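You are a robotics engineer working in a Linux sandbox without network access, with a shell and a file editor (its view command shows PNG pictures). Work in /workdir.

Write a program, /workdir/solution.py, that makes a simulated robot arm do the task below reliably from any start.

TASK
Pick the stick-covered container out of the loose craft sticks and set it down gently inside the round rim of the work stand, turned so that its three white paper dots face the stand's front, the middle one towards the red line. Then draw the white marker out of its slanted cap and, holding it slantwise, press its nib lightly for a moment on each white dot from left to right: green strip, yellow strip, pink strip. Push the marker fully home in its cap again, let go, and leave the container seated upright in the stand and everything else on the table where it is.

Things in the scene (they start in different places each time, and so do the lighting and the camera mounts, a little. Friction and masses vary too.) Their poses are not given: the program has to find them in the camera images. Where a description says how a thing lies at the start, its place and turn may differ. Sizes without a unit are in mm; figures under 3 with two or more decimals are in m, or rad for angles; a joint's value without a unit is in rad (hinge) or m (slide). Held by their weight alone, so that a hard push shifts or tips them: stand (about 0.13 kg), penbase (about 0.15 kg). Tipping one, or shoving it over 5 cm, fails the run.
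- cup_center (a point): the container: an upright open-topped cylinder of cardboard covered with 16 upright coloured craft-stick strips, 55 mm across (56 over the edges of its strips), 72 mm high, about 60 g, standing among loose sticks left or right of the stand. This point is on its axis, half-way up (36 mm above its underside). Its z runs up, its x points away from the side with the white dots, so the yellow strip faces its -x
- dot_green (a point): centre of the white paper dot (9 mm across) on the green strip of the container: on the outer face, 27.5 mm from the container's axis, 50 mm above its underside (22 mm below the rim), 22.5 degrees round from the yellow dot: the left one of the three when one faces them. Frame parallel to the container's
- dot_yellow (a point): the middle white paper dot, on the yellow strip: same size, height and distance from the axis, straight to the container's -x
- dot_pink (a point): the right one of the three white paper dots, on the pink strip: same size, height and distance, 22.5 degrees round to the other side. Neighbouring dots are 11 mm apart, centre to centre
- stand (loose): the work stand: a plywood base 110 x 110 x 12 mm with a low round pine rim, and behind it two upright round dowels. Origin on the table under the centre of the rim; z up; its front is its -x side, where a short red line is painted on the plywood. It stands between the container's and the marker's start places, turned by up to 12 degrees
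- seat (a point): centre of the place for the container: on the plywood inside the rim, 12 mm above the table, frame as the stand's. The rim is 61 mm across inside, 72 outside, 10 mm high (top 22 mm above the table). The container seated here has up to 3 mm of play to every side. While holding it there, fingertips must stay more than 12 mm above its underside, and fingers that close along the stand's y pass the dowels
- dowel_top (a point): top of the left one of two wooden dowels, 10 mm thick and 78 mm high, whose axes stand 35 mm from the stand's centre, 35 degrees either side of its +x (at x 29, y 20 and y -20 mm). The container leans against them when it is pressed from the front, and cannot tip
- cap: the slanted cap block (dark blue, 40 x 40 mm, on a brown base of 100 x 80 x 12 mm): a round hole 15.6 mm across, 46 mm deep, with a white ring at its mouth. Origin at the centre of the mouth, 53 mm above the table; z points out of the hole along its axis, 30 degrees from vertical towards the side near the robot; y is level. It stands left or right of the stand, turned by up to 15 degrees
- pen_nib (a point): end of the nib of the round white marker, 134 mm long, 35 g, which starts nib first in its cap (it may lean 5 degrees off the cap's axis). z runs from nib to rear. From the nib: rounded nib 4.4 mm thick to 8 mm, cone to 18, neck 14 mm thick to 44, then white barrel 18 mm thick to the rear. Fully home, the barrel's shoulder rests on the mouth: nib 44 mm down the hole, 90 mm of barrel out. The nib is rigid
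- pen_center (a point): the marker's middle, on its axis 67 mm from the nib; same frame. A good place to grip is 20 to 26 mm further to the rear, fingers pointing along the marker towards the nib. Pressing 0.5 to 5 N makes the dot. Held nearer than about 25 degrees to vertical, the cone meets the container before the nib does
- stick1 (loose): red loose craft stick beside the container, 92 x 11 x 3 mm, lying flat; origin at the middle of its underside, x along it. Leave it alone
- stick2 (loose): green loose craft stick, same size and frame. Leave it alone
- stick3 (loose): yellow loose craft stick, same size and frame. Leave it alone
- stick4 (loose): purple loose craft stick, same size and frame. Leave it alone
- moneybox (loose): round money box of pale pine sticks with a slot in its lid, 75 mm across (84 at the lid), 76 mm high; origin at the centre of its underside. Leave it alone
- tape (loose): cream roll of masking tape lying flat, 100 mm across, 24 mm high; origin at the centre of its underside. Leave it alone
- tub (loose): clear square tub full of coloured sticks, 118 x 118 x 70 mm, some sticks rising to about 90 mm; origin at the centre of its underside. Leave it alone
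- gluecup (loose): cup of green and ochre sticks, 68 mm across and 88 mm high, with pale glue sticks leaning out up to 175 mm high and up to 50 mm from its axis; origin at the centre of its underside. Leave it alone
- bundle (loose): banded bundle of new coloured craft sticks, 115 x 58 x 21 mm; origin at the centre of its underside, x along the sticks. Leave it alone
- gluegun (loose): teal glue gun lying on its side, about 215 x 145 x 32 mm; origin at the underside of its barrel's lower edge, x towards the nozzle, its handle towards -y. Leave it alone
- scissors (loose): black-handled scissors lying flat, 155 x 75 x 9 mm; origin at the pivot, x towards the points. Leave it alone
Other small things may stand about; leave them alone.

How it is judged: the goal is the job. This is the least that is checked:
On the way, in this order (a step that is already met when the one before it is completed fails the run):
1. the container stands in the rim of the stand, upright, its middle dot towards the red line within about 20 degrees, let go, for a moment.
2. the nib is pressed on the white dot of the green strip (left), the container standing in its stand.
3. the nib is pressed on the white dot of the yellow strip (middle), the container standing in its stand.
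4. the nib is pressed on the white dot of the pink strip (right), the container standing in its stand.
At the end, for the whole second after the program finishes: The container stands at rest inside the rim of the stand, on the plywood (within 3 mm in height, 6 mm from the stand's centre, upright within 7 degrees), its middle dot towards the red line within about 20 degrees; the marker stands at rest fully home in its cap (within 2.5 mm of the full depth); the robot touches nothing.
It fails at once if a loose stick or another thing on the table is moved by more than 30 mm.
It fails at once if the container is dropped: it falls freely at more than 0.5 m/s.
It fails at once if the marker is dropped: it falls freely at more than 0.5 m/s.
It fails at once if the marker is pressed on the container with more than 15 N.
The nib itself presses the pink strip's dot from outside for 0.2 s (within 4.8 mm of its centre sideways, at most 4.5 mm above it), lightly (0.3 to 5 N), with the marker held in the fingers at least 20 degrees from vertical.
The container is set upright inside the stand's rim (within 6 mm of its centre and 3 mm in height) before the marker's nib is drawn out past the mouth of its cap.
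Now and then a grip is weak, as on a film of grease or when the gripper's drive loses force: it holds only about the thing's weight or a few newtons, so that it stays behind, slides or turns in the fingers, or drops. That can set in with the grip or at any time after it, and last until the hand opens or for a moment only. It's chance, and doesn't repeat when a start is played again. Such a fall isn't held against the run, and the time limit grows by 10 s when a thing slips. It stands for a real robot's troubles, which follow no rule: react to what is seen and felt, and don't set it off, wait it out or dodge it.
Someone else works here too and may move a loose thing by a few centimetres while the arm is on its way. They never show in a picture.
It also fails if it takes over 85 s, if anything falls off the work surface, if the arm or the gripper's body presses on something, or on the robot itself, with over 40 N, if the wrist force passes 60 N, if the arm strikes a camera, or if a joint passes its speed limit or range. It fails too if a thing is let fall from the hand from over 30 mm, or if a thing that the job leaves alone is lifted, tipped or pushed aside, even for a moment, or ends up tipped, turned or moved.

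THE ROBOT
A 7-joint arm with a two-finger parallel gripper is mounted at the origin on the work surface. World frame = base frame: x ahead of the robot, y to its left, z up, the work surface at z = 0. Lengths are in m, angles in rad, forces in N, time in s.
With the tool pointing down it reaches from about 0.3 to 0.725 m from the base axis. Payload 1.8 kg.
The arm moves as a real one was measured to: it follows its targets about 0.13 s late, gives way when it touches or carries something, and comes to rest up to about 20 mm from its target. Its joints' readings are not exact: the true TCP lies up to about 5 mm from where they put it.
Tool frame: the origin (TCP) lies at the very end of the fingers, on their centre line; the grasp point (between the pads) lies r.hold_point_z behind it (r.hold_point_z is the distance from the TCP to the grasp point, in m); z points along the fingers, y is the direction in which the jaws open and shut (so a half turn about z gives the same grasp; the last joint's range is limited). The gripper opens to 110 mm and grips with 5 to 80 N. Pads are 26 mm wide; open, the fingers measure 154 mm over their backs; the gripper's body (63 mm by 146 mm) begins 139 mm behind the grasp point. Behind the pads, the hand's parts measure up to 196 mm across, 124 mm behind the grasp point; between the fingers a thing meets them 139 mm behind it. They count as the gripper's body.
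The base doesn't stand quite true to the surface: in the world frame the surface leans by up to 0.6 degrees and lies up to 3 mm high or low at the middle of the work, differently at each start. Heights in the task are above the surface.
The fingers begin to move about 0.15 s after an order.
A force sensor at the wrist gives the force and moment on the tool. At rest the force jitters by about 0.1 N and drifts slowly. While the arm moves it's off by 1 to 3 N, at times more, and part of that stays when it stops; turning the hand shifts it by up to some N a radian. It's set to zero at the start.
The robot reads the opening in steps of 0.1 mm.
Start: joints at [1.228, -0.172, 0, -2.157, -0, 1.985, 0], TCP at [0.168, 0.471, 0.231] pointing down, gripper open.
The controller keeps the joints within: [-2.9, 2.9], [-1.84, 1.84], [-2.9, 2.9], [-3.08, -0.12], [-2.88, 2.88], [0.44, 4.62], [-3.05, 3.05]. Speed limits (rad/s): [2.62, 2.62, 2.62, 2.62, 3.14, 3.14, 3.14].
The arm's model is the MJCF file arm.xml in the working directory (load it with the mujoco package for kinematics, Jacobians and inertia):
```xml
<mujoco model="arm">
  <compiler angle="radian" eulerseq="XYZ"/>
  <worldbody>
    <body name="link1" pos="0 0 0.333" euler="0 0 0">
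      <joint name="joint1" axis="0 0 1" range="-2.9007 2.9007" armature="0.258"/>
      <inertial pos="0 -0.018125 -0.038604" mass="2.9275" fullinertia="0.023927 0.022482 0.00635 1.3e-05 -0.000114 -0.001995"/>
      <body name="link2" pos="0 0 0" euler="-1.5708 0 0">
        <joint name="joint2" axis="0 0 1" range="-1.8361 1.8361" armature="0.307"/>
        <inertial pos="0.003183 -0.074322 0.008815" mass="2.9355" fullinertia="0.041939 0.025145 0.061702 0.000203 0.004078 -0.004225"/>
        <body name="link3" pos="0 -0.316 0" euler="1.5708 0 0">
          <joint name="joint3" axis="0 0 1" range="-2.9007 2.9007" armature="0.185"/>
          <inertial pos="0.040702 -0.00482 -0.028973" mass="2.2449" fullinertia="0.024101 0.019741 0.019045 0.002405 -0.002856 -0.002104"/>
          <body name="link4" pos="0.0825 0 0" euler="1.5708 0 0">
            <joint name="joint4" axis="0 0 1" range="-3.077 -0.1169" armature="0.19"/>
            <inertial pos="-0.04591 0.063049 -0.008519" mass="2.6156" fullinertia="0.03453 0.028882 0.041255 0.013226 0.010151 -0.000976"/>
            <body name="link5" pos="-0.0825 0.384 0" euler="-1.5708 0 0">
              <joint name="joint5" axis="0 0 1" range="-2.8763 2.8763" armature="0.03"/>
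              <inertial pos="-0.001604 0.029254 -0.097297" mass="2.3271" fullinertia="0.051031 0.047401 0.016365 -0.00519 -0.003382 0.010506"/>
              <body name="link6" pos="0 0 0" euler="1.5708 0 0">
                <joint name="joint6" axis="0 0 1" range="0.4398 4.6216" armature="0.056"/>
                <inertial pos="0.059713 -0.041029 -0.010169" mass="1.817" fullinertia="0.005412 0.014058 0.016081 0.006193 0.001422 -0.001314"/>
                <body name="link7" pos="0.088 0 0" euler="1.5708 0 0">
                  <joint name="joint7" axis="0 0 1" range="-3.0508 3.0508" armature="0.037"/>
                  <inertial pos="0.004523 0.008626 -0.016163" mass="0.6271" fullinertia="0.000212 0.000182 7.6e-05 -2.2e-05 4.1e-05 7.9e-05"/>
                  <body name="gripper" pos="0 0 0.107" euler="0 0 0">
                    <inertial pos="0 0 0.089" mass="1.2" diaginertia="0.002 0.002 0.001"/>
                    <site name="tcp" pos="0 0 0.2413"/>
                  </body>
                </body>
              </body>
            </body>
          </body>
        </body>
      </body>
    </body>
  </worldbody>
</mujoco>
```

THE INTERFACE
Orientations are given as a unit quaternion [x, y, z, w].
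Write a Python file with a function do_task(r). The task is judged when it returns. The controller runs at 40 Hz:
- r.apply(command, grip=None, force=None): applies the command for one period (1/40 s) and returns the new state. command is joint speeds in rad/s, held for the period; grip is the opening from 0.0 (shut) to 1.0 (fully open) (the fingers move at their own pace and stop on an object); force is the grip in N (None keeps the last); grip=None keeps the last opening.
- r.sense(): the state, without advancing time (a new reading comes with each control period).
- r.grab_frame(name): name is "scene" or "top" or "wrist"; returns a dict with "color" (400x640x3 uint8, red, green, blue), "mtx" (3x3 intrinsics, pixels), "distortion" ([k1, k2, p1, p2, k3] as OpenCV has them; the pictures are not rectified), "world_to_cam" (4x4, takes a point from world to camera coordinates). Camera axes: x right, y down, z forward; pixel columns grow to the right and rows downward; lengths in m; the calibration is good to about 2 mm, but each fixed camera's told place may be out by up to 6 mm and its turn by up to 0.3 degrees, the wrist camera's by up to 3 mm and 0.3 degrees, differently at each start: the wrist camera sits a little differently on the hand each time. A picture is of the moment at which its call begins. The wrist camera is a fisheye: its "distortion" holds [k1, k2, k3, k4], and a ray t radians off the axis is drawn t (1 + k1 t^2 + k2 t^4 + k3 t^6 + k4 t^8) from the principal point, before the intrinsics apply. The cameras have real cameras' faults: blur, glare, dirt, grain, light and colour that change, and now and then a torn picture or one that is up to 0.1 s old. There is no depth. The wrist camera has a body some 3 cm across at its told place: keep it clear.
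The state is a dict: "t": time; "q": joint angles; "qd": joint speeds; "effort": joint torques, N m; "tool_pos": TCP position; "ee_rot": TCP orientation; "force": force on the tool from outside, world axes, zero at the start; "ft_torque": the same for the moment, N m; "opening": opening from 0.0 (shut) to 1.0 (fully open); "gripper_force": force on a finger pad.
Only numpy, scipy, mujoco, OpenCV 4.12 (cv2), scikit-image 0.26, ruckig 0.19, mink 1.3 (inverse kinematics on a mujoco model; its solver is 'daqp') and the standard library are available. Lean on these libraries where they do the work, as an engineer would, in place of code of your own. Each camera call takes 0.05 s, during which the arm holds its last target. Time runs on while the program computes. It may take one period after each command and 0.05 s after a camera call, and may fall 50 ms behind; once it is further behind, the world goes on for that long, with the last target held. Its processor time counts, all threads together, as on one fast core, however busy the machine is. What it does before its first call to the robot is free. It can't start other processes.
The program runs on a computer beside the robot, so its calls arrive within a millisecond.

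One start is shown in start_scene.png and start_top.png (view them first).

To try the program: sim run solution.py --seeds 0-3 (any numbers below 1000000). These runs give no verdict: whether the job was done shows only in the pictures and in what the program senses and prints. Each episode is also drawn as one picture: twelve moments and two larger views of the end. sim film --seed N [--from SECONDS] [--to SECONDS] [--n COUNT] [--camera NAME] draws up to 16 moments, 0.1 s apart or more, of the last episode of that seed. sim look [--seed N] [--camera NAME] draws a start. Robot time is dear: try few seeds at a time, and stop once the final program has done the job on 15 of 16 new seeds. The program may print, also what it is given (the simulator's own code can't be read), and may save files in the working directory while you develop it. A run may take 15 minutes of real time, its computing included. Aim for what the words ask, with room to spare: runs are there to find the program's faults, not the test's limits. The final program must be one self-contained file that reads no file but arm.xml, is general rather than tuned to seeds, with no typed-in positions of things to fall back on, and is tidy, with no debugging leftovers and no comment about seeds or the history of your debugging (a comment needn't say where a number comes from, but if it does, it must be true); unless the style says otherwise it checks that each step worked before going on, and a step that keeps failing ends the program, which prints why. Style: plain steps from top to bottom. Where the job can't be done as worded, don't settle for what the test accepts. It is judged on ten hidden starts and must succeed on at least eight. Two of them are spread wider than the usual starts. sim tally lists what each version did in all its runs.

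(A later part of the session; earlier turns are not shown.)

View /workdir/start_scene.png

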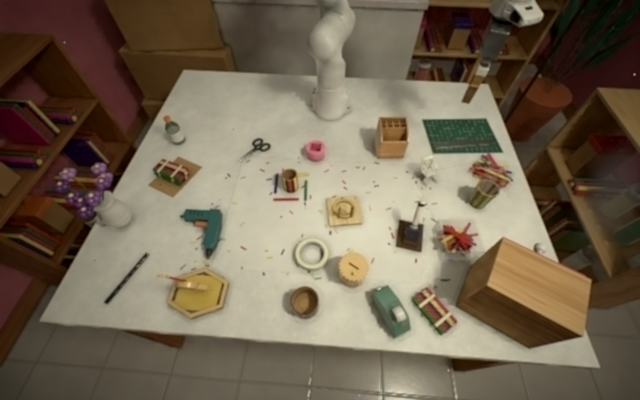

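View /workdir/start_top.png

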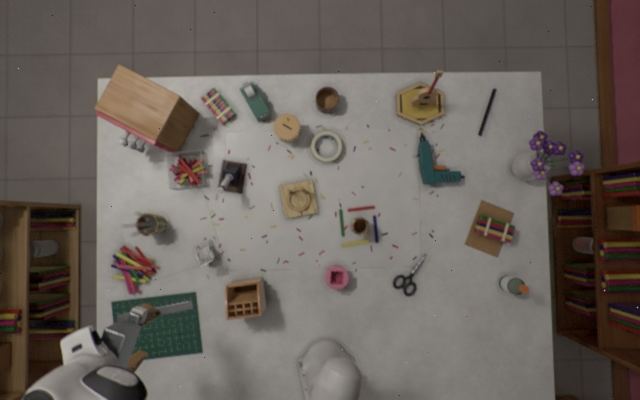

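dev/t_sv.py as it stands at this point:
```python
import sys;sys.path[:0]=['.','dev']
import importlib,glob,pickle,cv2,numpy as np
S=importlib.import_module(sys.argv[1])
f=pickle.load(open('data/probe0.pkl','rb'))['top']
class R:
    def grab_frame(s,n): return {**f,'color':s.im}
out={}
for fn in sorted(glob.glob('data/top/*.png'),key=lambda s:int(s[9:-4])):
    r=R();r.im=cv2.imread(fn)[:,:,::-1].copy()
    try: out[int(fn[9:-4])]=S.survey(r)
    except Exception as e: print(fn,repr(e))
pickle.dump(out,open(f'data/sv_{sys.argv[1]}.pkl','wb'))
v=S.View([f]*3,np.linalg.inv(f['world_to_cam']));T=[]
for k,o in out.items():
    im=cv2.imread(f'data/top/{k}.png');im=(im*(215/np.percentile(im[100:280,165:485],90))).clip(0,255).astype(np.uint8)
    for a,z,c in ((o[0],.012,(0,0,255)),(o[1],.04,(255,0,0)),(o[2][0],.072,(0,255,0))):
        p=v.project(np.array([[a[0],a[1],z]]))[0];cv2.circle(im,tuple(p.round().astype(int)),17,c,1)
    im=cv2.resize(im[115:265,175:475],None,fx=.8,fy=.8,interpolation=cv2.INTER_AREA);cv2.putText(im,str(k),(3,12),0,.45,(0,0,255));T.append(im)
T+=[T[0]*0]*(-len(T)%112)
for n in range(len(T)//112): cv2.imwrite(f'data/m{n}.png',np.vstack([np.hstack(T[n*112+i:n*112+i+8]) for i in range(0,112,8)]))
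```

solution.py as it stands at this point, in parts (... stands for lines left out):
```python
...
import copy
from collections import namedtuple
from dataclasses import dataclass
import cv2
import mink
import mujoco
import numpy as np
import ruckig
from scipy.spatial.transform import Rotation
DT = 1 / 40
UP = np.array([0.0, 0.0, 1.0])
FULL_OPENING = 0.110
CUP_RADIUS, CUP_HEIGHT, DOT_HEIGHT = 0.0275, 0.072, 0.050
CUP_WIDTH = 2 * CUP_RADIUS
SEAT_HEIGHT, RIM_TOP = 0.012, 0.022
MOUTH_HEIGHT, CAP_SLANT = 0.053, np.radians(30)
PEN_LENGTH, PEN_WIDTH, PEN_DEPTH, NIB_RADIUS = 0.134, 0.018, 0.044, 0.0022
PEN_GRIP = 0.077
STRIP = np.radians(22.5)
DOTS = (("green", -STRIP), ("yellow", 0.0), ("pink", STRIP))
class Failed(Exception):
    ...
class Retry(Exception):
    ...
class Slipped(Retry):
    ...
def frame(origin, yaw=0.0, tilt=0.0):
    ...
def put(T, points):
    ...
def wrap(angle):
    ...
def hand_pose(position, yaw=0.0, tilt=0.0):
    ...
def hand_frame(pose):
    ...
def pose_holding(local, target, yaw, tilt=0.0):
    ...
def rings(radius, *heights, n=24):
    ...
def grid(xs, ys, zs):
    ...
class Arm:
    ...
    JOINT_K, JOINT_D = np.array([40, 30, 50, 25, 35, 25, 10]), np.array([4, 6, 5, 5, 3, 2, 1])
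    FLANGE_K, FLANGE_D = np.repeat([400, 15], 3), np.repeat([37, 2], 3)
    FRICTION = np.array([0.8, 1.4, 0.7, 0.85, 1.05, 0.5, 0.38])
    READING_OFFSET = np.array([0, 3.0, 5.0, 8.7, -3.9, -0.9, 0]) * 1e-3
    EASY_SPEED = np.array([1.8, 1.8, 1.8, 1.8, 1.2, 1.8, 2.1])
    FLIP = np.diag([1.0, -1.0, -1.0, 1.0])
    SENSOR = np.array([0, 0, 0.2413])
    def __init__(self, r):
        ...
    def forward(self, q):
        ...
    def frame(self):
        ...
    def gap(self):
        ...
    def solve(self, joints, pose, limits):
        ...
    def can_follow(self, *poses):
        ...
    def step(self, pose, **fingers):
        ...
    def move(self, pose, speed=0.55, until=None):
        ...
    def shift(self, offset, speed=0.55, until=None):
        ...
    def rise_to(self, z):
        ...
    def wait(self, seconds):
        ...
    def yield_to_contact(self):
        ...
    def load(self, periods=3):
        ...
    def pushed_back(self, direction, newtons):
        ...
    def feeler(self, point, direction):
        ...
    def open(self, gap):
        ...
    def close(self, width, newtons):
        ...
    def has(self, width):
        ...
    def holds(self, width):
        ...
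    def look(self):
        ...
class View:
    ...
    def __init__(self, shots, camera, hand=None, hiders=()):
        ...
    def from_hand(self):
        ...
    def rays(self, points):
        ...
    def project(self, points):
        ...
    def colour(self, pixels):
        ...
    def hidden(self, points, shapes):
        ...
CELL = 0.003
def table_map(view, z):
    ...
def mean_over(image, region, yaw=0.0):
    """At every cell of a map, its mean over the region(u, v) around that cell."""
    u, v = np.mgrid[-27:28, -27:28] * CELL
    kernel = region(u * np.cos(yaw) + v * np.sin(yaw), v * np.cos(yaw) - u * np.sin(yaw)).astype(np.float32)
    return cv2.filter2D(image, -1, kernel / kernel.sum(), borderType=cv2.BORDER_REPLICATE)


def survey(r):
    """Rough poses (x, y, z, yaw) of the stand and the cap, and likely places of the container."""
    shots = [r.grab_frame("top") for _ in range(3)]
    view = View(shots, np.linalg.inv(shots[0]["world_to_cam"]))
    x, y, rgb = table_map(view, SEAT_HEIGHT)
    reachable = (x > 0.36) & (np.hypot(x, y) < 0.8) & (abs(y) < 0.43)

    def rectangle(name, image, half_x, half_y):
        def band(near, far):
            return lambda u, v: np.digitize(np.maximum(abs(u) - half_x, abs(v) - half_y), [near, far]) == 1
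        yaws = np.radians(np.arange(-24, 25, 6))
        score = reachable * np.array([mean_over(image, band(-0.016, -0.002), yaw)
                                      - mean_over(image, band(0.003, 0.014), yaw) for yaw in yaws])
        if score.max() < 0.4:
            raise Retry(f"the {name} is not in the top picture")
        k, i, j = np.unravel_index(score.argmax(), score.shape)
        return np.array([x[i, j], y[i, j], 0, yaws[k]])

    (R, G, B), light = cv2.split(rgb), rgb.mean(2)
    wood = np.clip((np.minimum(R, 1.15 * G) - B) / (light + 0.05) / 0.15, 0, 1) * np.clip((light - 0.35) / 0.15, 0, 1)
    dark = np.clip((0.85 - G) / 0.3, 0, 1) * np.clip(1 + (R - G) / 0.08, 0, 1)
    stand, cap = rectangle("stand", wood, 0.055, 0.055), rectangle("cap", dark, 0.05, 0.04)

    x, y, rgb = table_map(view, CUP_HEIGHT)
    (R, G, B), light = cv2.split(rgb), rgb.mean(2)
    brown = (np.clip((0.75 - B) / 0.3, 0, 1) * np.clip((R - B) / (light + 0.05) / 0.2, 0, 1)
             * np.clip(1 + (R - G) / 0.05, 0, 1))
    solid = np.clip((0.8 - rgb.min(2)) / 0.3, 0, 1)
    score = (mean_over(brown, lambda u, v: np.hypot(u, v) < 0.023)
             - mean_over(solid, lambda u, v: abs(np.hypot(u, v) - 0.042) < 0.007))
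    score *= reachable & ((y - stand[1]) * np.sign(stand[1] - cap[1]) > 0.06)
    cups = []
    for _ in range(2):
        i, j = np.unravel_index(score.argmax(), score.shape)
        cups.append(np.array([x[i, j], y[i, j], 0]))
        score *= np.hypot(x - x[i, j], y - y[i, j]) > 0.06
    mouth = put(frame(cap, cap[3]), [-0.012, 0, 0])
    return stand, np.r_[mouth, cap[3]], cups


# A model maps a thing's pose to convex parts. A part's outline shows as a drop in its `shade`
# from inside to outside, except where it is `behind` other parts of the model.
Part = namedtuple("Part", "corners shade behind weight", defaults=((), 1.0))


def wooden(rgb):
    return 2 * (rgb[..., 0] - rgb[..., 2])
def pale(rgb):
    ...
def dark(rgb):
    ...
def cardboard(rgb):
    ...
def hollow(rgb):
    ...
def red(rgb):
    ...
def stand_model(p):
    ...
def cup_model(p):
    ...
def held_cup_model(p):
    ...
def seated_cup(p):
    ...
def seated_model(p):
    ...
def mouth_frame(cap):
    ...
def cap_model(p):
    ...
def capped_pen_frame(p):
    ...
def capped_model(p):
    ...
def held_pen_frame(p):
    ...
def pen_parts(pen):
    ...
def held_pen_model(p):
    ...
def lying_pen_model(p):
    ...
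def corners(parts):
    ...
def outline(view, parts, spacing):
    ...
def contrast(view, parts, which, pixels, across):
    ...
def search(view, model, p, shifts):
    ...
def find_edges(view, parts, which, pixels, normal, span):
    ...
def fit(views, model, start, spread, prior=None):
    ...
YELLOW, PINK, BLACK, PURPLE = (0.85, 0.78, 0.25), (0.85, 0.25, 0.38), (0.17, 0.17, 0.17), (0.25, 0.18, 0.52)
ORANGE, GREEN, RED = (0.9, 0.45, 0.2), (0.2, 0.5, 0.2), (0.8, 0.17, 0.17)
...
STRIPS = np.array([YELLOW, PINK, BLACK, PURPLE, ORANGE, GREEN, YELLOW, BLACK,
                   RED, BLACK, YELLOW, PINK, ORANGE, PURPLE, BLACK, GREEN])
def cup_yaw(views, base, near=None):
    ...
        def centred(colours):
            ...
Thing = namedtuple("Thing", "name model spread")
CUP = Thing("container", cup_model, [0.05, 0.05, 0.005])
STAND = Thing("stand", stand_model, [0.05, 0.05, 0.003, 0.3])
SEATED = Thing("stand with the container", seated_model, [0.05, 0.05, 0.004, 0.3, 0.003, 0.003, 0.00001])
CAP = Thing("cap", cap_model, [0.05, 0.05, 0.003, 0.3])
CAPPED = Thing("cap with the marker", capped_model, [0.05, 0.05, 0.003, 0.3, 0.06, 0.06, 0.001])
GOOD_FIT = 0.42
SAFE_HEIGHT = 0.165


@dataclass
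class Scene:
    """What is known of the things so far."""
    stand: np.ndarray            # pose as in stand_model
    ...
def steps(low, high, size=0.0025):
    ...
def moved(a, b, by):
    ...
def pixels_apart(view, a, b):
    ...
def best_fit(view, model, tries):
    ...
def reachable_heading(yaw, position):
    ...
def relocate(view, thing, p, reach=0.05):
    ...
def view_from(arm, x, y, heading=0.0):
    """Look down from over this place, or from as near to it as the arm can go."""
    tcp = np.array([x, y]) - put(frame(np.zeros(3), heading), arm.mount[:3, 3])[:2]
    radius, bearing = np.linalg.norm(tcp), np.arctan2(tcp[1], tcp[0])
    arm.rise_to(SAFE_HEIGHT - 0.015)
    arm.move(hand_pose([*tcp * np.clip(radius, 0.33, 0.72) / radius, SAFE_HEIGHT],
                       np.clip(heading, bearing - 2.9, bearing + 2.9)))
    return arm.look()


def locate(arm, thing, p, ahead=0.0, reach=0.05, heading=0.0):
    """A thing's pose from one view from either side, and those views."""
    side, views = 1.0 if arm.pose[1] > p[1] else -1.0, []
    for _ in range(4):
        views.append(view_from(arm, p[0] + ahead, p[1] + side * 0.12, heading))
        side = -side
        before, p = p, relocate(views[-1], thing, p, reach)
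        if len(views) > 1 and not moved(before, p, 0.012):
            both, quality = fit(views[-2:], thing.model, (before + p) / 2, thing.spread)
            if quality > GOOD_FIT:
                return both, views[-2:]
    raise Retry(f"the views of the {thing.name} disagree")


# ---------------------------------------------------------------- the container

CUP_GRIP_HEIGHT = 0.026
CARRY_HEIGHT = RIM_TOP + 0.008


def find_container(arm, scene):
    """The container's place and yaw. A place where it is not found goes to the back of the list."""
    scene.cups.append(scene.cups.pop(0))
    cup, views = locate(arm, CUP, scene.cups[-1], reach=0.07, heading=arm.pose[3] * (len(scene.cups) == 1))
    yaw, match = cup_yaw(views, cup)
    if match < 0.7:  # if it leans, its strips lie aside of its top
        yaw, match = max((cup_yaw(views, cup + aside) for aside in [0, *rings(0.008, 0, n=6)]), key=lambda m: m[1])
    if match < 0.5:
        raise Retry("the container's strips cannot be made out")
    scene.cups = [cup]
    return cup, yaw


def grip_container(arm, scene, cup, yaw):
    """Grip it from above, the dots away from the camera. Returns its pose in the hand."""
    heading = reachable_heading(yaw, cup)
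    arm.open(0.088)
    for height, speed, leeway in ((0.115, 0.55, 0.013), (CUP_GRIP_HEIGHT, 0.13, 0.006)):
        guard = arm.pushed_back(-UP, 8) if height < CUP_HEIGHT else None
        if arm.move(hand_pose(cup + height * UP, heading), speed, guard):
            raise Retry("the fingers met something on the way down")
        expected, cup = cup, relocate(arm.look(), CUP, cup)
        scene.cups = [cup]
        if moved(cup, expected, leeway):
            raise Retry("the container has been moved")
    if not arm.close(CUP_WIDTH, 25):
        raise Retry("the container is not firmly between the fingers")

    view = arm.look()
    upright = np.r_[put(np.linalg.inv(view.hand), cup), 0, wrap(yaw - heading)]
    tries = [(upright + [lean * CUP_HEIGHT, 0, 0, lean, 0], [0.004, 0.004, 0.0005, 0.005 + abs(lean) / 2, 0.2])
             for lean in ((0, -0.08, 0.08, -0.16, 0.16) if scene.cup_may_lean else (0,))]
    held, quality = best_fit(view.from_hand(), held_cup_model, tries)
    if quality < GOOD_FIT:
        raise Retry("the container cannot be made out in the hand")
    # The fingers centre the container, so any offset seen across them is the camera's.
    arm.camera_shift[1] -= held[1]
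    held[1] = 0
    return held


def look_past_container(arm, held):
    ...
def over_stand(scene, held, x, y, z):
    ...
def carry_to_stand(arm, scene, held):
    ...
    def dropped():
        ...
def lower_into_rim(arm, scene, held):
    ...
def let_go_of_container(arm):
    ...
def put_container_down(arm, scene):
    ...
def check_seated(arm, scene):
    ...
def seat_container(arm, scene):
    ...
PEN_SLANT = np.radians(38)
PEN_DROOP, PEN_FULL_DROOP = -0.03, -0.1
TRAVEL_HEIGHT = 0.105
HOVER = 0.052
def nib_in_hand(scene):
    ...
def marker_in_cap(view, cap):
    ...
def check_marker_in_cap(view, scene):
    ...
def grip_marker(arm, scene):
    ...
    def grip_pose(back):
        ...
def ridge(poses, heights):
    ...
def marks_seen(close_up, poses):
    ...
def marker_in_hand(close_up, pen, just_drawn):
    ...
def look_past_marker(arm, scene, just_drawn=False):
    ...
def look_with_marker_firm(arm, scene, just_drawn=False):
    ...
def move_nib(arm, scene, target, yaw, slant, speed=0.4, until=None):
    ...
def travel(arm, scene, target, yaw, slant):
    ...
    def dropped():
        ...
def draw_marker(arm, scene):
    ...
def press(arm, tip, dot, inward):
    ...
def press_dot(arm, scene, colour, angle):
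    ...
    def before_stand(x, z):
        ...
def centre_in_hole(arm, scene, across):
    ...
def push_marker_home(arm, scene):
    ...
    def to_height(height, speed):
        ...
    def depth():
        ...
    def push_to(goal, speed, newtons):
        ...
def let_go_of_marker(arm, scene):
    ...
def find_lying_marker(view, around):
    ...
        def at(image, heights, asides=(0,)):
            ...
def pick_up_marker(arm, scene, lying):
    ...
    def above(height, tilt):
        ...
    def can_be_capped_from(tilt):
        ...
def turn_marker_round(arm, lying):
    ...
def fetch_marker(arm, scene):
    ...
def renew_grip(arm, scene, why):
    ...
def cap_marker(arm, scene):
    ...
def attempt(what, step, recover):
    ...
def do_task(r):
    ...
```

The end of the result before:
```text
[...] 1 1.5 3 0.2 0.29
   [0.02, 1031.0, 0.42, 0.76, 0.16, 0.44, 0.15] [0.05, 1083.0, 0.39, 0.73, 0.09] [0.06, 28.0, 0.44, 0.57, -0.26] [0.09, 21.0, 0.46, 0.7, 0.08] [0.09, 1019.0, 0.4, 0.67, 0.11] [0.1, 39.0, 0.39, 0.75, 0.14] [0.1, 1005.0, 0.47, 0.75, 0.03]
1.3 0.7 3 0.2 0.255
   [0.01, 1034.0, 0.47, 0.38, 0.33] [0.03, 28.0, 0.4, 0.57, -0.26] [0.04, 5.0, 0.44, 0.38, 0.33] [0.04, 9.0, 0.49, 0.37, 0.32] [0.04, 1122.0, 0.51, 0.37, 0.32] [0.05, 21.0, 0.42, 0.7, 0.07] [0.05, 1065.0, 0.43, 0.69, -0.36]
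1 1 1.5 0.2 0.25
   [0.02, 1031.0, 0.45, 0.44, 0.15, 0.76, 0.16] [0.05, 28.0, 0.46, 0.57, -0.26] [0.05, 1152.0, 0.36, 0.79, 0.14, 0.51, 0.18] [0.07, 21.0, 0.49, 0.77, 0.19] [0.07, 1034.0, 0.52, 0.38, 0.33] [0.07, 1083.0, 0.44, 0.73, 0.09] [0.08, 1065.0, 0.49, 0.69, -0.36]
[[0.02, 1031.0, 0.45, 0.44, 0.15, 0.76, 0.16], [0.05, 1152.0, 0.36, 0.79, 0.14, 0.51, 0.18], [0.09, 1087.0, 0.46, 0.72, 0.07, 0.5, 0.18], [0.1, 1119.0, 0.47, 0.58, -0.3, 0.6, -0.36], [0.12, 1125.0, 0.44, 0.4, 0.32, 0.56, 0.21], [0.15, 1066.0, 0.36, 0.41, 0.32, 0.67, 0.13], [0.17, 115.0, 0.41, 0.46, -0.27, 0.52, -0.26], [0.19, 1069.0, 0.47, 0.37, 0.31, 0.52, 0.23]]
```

```bash
cd /workdir && cat > dev/t_sv2.py <<'E'
import sys;sys.path[:0]=['.','dev']
import pickle,cv2,numpy as np,glob
from solution import *
f=pickle.load(open('data/probe0.pkl','rb'))['top'];old=pickle.load(open('data/sv_v5.pkl','rb'))
V={int(fn[9:-4]):View([{**f,'color':cv2.imread(fn)[:,:,::-1].copy()}]*3,np.linalg.inv(f['world_to_cam'])) for fn in glob.glob('data/top/*.png')}
def stands_out(image,inner,outer,floor,yaw=0.,B=1):
    mean=mean_over(image,inner,yaw);patchy=np.sqrt(np.maximum(mean_over(image**2,inner,yaw)-mean**2,0))
    return (mean-B*patchy-mean_over(image,outer,yaw))/(mean+floor)
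def rect(image,hx,hy,floor,B):
    def band(near, far): return lambda u, v: np.digitize(np.maximum(abs(u) - hx, abs(v) - hy), [near, far]) == 1
    return np.max([stands_out(image,band(-.016,-.002),band(.003,.014),floor,w,B) for w in np.radians(np.arange(-24,25,6))],0)
def margin(name,M,fn,truth):
    out=[]
    for k,(x,y,rgb) in M.items():
        sc=fn(rgb,k);sc[~((x > 0.36) & (np.hypot(x, y) < 0.8) & (abs(y) < 0.43))]=-1
        i,j=np.unravel_index(sc.argmax(),sc.shape);t=truth(k)
        if t is None: t=np.array([x[i,j],y[i,j]]);print('   new',k,t.round(2))
        near=np.hypot(x-t[0],y-t[1]);o=np.where(near>.06,sc,-1);a,b=np.unravel_index(o.argmax(),sc.shape)
        out.append((sc[near<.025].max()-o.max(),k,sc[near<.025].max(),x[a,b],y[a,b]))
    out.sort();print(name,'med %.2f minscore %.2f'%(np.median([o[0] for o in out]),min(o[2] for o in out)),*[np.round(np.array(o,float),2).tolist() for o in out[:5]])
M={k:table_map(v,SEAT_HEIGHT) for k,v in V.items()}
def wood(rgb,g):
    (R, G, B), light = cv2.split(rgb), rgb.mean(2)
    return np.clip((np.minimum(R, 1.15 * G) - B) / (light + 0.05) / 0.15, 0, 1) * np.clip((light - 0.35) / 0.15, 0, 1) if g else np.clip((R - B) / (light + 0.05) / 0.15, 0, 1) * np.clip((light - 0.35) / 0.15, 0, 1)*np.clip(1+(1.3*G-R)/.1,0,1)
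def darkm(rgb,lo):
    R, G, B= cv2.split(rgb);return np.clip((lo - G) / 0.3, 0, 1) * np.clip(1 + (R - G) / 0.08, 0, 1)
for fl,B in[(50,0),(.3,0),(.3,.5),(.15,1)]:
    k=(51 if fl==50 else 1)
    margin(f'stand {fl} {B}',M,lambda r,_:k*rect(wood(r,1),.055,.055,fl,B),lambda k:old[k][0] if k in old else None)
    margin(f'cap {fl} {B}',M,lambda r,_:k*rect(darkm(r,.85 if fl==50 else .92),.05,.04,fl,B),lambda k:old[k][1][:2]+[.012,0] if k in old else None)
M={k:table_map(v,CUP_HEIGHT) for k,v in V.items() if k in old}
tr={115:(.49,-.245),1031:(.44,.15),1066:(.67,.13),1069:(.52,.23),1087:(.5,.18),1119:(.6,-.36),1125:(.56,.21),1152:(.51,.18)}
x,y,_=M[1]
def cup(rgb,k,W,Bp,fl,r2):
    (R, G, B), light = cv2.split(rgb), rgb.mean(2);core=lambda u,v:np.hypot(u,v)<.02
    shade=np.clip(1-light,0,1)*np.clip(1+np.minimum(R-G,G-B)/.05,0,1)
    s=stands_out(shade,core,lambda u,v:abs(np.hypot(u,v)-r2)<.006,fl,0,Bp)
    s+=W*mean_over(np.clip((R-B)/.15,0,1)*np.clip((0.75 - B) / 0.3, 0, 1),core)-W*mean_over(np.clip((0.8 - rgb.min(2)) / 0.3, 0, 1), lambda u, v: abs(np.hypot(u, v) - 0.042) < 0.007)
    st,cap,_=old[k];s[(y - st[1]) * np.sign(st[1] - cap[1]) < 0.06]=-1;return s
for a in [(0,1.5,.2,.04),(.3,1.5,.2,.04),(.6,1.5,.2,.04),(.3,1.5,.2,.035),(.3,2,.15,.036),(.3,1,.15,.034)]:
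    margin(f'cup {a}',M,lambda r,k:cup(r,k,*a),lambda k:tr.get(k,old[k][2][0]))
E
python dev/t_sv2.py
```

```text
   new 1151 [0.73 0.08]
stand 50 0 med 0.51 minscore 0.37 [0.02, 1151.0, 0.37, 0.57, 0.03] [0.21, 1019.0, 0.74, 0.49, -0.11] [0.28, 1001.0, 0.81, 0.56, 0.21] [0.31, 1082.0, 0.86, 0.6, -0.3] [0.31, 1138.0, 0.75, 0.56, 0.22]
   new 1151 [0.51 0.25]
cap 50 0 med 0.34 minscore 0.45 [0.06, 1000.0, 0.45, 0.58, 0.43] [0.15, 1037.0, 0.69, 0.63, 0.42] [0.16, 1081.0, 0.82, 0.67, 0.12] [0.17, 1030.0, 0.81, 0.42, -0.27] [0.17, 1107.0, 0.78, 0.43, -0.17]
   new 1151 [0.57 0.03]
stand 0.3 0 med 0.15 minscore 0.54 [-0.02, 1019.0, 0.57, 0.5, -0.1] [0.01, 1158.0, 0.56, 0.75, 0.11] [0.02, 1001.0, 0.62, 0.56, 0.21] [0.02, 1151.0, 0.54, 0.73, 0.08] [0.02, 3.0, 0.62, 0.47, 0.13]
   new 1151 [0.51 0.25]
cap 0.3 0 med 0.09 minscore 0.54 [-0.05, 1127.0, 0.54, 0.68, -0.18] [-0.03, 1142.0, 0.58, 0.69, 0.21] [-0.03, 1006.0, 0.58, 0.67, -0.31] [-0.02, 1089.0, 0.64, 0.72, 0.06] [-0.02, 1013.0, 0.63, 0.48, -0.31]
   new 1151 [0.57 0.02]
stand 0.3 0.5 med 0.42 minscore 0.39 [0.18, 1158.0, 0.56, 0.74, -0.08] [0.18, 1151.0, 0.39, 0.73, 0.08] [0.2, 1001.0, 0.62, 0.56, 0.21] [0.2, 1019.0, 0.57, 0.5, -0.1] [0.23, 1065.0, 0.64, 0.71, -0.04]
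   new 1151 [0.51 0.25]
cap 0.3 0.5 med 0.19 minscore 0.46 [0.06, 1157.0, 0.53, 0.61, 0.42] [0.06, 115.0, 0.53, 0.5, -0.28] [0.07, 47.0, 0.51, 0.72, 0.24] [0.07, 1033.0, 0.51, 0.61, 0.43] [0.07, 1030.0, 0.54, 0.42, -0.27]
   new 1151 [0.57 0.02]
stand 0.15 1 med 0.70 minscore 0.33 [0.33, 1151.0, 0.33, 0.58, 0.15] [0.34, 1158.0, 0.64, 0.74, -0.08] [0.41, 1001.0, 0.69, 0.56, 0.22] [0.42, 1065.0, 0.72, 0.71, -0.04] [0.43, 1051.0, 0.7, 0.75, -0.06]
   new 1151 [0.51 0.25]
cap 0.15 1 med 0.27 minscore 0.44 [0.1, 1081.0, 0.54, 0.59, -0.07] [0.11, 1085.0, 0.51, 0.6, 0.06] [0.11, 22.0, 0.48, 0.65, 0.04] [0.11, 1142.0, 0.46, 0.51, -0.0] [0.11, 115.0, 0.48, 0.5, -0.28]
cup (0, 1.5, 0.2, 0.04) med 0.34 minscore 0.28 [0.01, 1007.0, 0.37, 0.36, 0.3] [0.09, 1019.0, 0.46, 0.76, 0.18] [0.1, 1119.0, 0.43, 0.58, -0.29] [0.11, 1031.0, 0.46, 0.75, 0.16] [0.11, 1005.0, 0.49, 0.75, 0.03]
cup (0.3, 1.5, 0.2, 0.04) med 0.49 minscore 0.26 [-0.02, 1007.0, 0.35, 0.36, 0.3] [0.07, 1119.0, 0.4, 0.58, -0.29] [0.1, 1066.0, 0.4, 0.64, 0.37] [0.12, 1125.0, 0.4, 0.39, 0.31] [0.14, 1069.0, 0.39, 0.37, 0.31]
cup (0.6, 1.5, 0.2, 0.04) med 0.59 minscore 0.23 [-0.05, 1007.0, 0.32, 0.36, 0.3] [-0.05, 1066.0, 0.39, 0.64, 0.37] [0.04, 1119.0, 0.38, 0.58, -0.29] [0.11, 1125.0, 0.38, 0.39, 0.31] [0.12, 1069.0, 0.37, 0.37, 0.31]
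cup (0.3, 1.5, 0.2, 0.035) med 0.49 minscore 0.16 [-0.02, 1007.0, 0.32, 0.36, 0.3] [0.07, 1119.0, 0.36, 0.58, -0.29] [0.09, 1066.0, 0.35, 0.64, 0.37] [0.12, 1125.0, 0.35, 0.39, 0.31] [0.13, 1031.0, 0.45, 0.75, 0.16]
cup (0.3, 2, 0.15, 0.036) med 0.54 minscore 0.12 [-0.04, 1007.0, 0.28, 0.36, 0.3] [0.08, 1119.0, 0.36, 0.58, -0.29] [0.12, 1125.0, 0.34, 0.39, 0.31] [0.12, 115.0, 0.12, 0.57, -0.43] [0.13, 1069.0, 0.33, 0.37, 0.31]
cup (0.3, 1, 0.15, 0.034) med 0.44 minscore 0.21 [-0.03, 1007.0, 0.41, 0.36, 0.3] [0.04, 1031.0, 0.49, 0.75, 0.16] [0.06, 1119.0, 0.41, 0.58, -0.29] [0.06, 1066.0, 0.4, 0.64, 0.37] [0.12, 1125.0, 0.41, 0.39, 0.31]
```

```bash
cd /workdir && python - <<'E'
exec(open('dev/ed.py').read())
between("def survey(r):","# A model maps",'''def stands_out(image, inside, around, yaw=0.0):
    """How evenly a shape is filled and how clear it is around, hardly lessened by a veil of glare."""
    mean = mean_over(image, inside, yaw)
    patchy = np.sqrt(np.maximum(mean_over(image ** 2, inside, yaw) - mean ** 2, 0))
    return (mean - 1.3 * patchy - mean_over(image, around, yaw)) / (mean + 0.2)


def survey(r):
    """Rough poses (x, y, z, yaw) of the stand and the cap, and likely places of the container."""
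    shots = [r.grab_frame("top") for _ in range(3)]
    view = View(shots, np.linalg.inv(shots[0]["world_to_cam"]))
    x, y, rgb = table_map(view, SEAT_HEIGHT)
    reachable = (x > 0.36) & (np.hypot(x, y) < 0.8) & (abs(y) < 0.43)

    def rectangle(name, image, half_x, half_y, where):
        def band(near, far):
            return lambda u, v: np.digitize(np.maximum(abs(u) - half_x, abs(v) - half_y), [near, far]) == 1
        yaws = np.radians(np.arange(-24, 25, 6))
        score = where * np.array([stands_out(image, band(-0.016, -0.002), band(0.003, 0.014), yaw) for yaw in yaws])
        if score.max() < 0.05:
            raise Retry(f"the {name} is not in the top picture")
        k, i, j = np.unravel_index(score.argmax(), score.shape)
        return np.array([x[i, j], y[i, j], 0, yaws[k]])

    (R, G, B), light = cv2.split(rgb), rgb.mean(2)
    wood = np.clip((np.minimum(R, 1.15 * G) - B) / (light + 0.05) / 0.15, 0, 1) * np.clip((light - 0.35) / 0.15, 0, 1)
    stand = rectangle("stand", wood, 0.055, 0.055, reachable)
    dusky = np.clip((0.92 - G) / 0.3, 0, 1) * np.clip(1 + (R - G) / 0.08, 0, 1)
    cap = rectangle("cap", dusky, 0.05, 0.04, reachable & (abs(y - stand[1]) > 0.06))

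    def mouth(u, v):
        return np.hypot(u, v) < 0.02

    x, y, rgb = table_map(view, CUP_HEIGHT)
    (R, G, B), light = cv2.split(rgb), rgb.mean(2)
    shaded = np.clip(1 - light, 0, 1) * np.clip(1 + np.minimum(R - G, G - B) / 0.05, 0, 1)
    brown = np.clip((R - B) / 0.15, 0, 1) * np.clip((0.75 - B) / 0.3, 0, 1)
    score = stands_out(shaded, mouth, lambda u, v: abs(np.hypot(u, v) - 0.04) < 0.006) + 0.1 * mean_over(brown, mouth)
    score *= reachable & ((y - stand[1]) * np.sign(stand[1] - cap[1]) > 0.06)
    cups = []
    for _ in range(3):
        i, j = np.unravel_index(score.argmax(), score.shape)
        cups.append(np.array([x[i, j], y[i, j], 0]))
        score *= np.hypot(x - x[i, j], y - y[i, j]) > 0.06
    return stand, np.r_[put(frame(cap, cap[3]), [-0.012, 0, 0]), cap[3]], cups


''')
between("def find_container","def grip_container",'''def find_container(arm, scene):
    """The container's place and yaw, from the first of its likely places at which it is recognised."""
    for place in scene.cups:
        try:
            cup, views = locate(arm, CUP, place, reach=0.07, heading=arm.pose[3] * (len(scene.cups) == 1))
        except Retry:
            continue
        yaw, match = cup_yaw(views, cup)
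        if match < 0.7:  # if it leans, its strips lie aside of its top
            yaw, match = max((cup_yaw(views, cup + aside) for aside in [0, *rings(0.008, 0, n=6)]), key=lambda m: m[1])
        if match > 0.6:
            scene.cups = [cup]
            return cup, yaw
    raise Retry("the container cannot be made out")


''')
rep("SAFE_HEIGHT = 0.165","SAFE_HEIGHT = 0.19")
rep('''    side, views = 1.0 if arm.pose[1] > p[1] else -1.0, []
''','''    # Far out to one side, the outer view comes first, so as to go down from the side with no tall things.
    side, views = np.copysign(1, p[1] if abs(p[1]) > 0.25 else arm.pose[1] - p[1]), []
''')
rep("arm.rise_to(SAFE_HEIGHT - 0.015)","arm.rise_to(SAFE_HEIGHT - 0.04)")
save()
E
awk 'length>120' solution.py; python dev/t_sv.py solution; python - <<'E'
import pickle,numpy as np
a,b=[pickle.load(open(f'data/sv_{n}.pkl','rb')) for n in('v5','solution')]
D=[]
for k in b:
    if k not in a: print(k,'new',np.round(b[k][0],2),np.round(b[k][1],2),np.round(b[k][2],2).tolist());continue
    d=[np.linalg.norm(p[:2]-q[:2]) for p,q in ((a[k][0],b[k][0]),(a[k][1],b[k][1]),(a[k][2][0],b[k][2][0]))]+[abs(a[k][i][3]-b[k][i][3]) for i in(0,1)]
    if max(d[:3])>.02: print(k,np.round(d,3),np.round(b[k][2],2).tolist())
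    else: D.append(d)
print(np.max(D,0),np.percentile(D,95,axis=0))
E
```

```text
115 [0.    0.005 0.191 0.    0.105] [[0.52, -0.26, 0.0], [0.46, -0.26, 0.0], [0.7, -0.39, 0.0]]
1031 [0.    0.    0.308 0.    0.   ] [[0.44, 0.15, 0.0], [0.75, 0.16, 0.0], [0.66, 0.05, 0.0]]
1066 [0.    0.001 0.274 0.    0.105] [[0.67, 0.13, 0.0], [0.64, 0.37, 0.0], [0.42, 0.11, 0.0]]
1069 [0.    0.003 0.203 0.    0.   ] [[0.52, 0.23, 0.0], [0.37, 0.31, 0.0], [0.62, 0.38, 0.0]]
1087 [0.    0.    0.214 0.    0.   ] [[0.5, 0.18, 0.0], [0.72, 0.07, 0.0], [0.78, -0.04, 0.0]]
1119 [0.    0.003 0.076 0.    0.   ] [[0.6, -0.36, 0.0], [0.58, -0.29, 0.0], [0.64, -0.21, 0.0]]
1125 [0.    0.    0.231 0.    0.   ] [[0.56, 0.21, 0.0], [0.39, 0.31, 0.0], [0.54, 0.15, 0.0]]
1151 new [0.57 0.02 0.   0.  ] [0.5  0.25 0.   0.1 ] [[0.56, -0.14, 0.0], [0.42, -0.22, 0.0], [0.43, -0.36, 0.0]]
1152 [0.004 0.    0.232 0.    0.   ] [[0.52, 0.18, 0.0], [0.58, 0.36, 0.0], [0.78, 0.13, 0.0]]
[0.003      0.00846994 0.01529706 0.10471976 0.31415927] [0.003      0.00424264 0.00851102 0.10471976 0.10471976]
```

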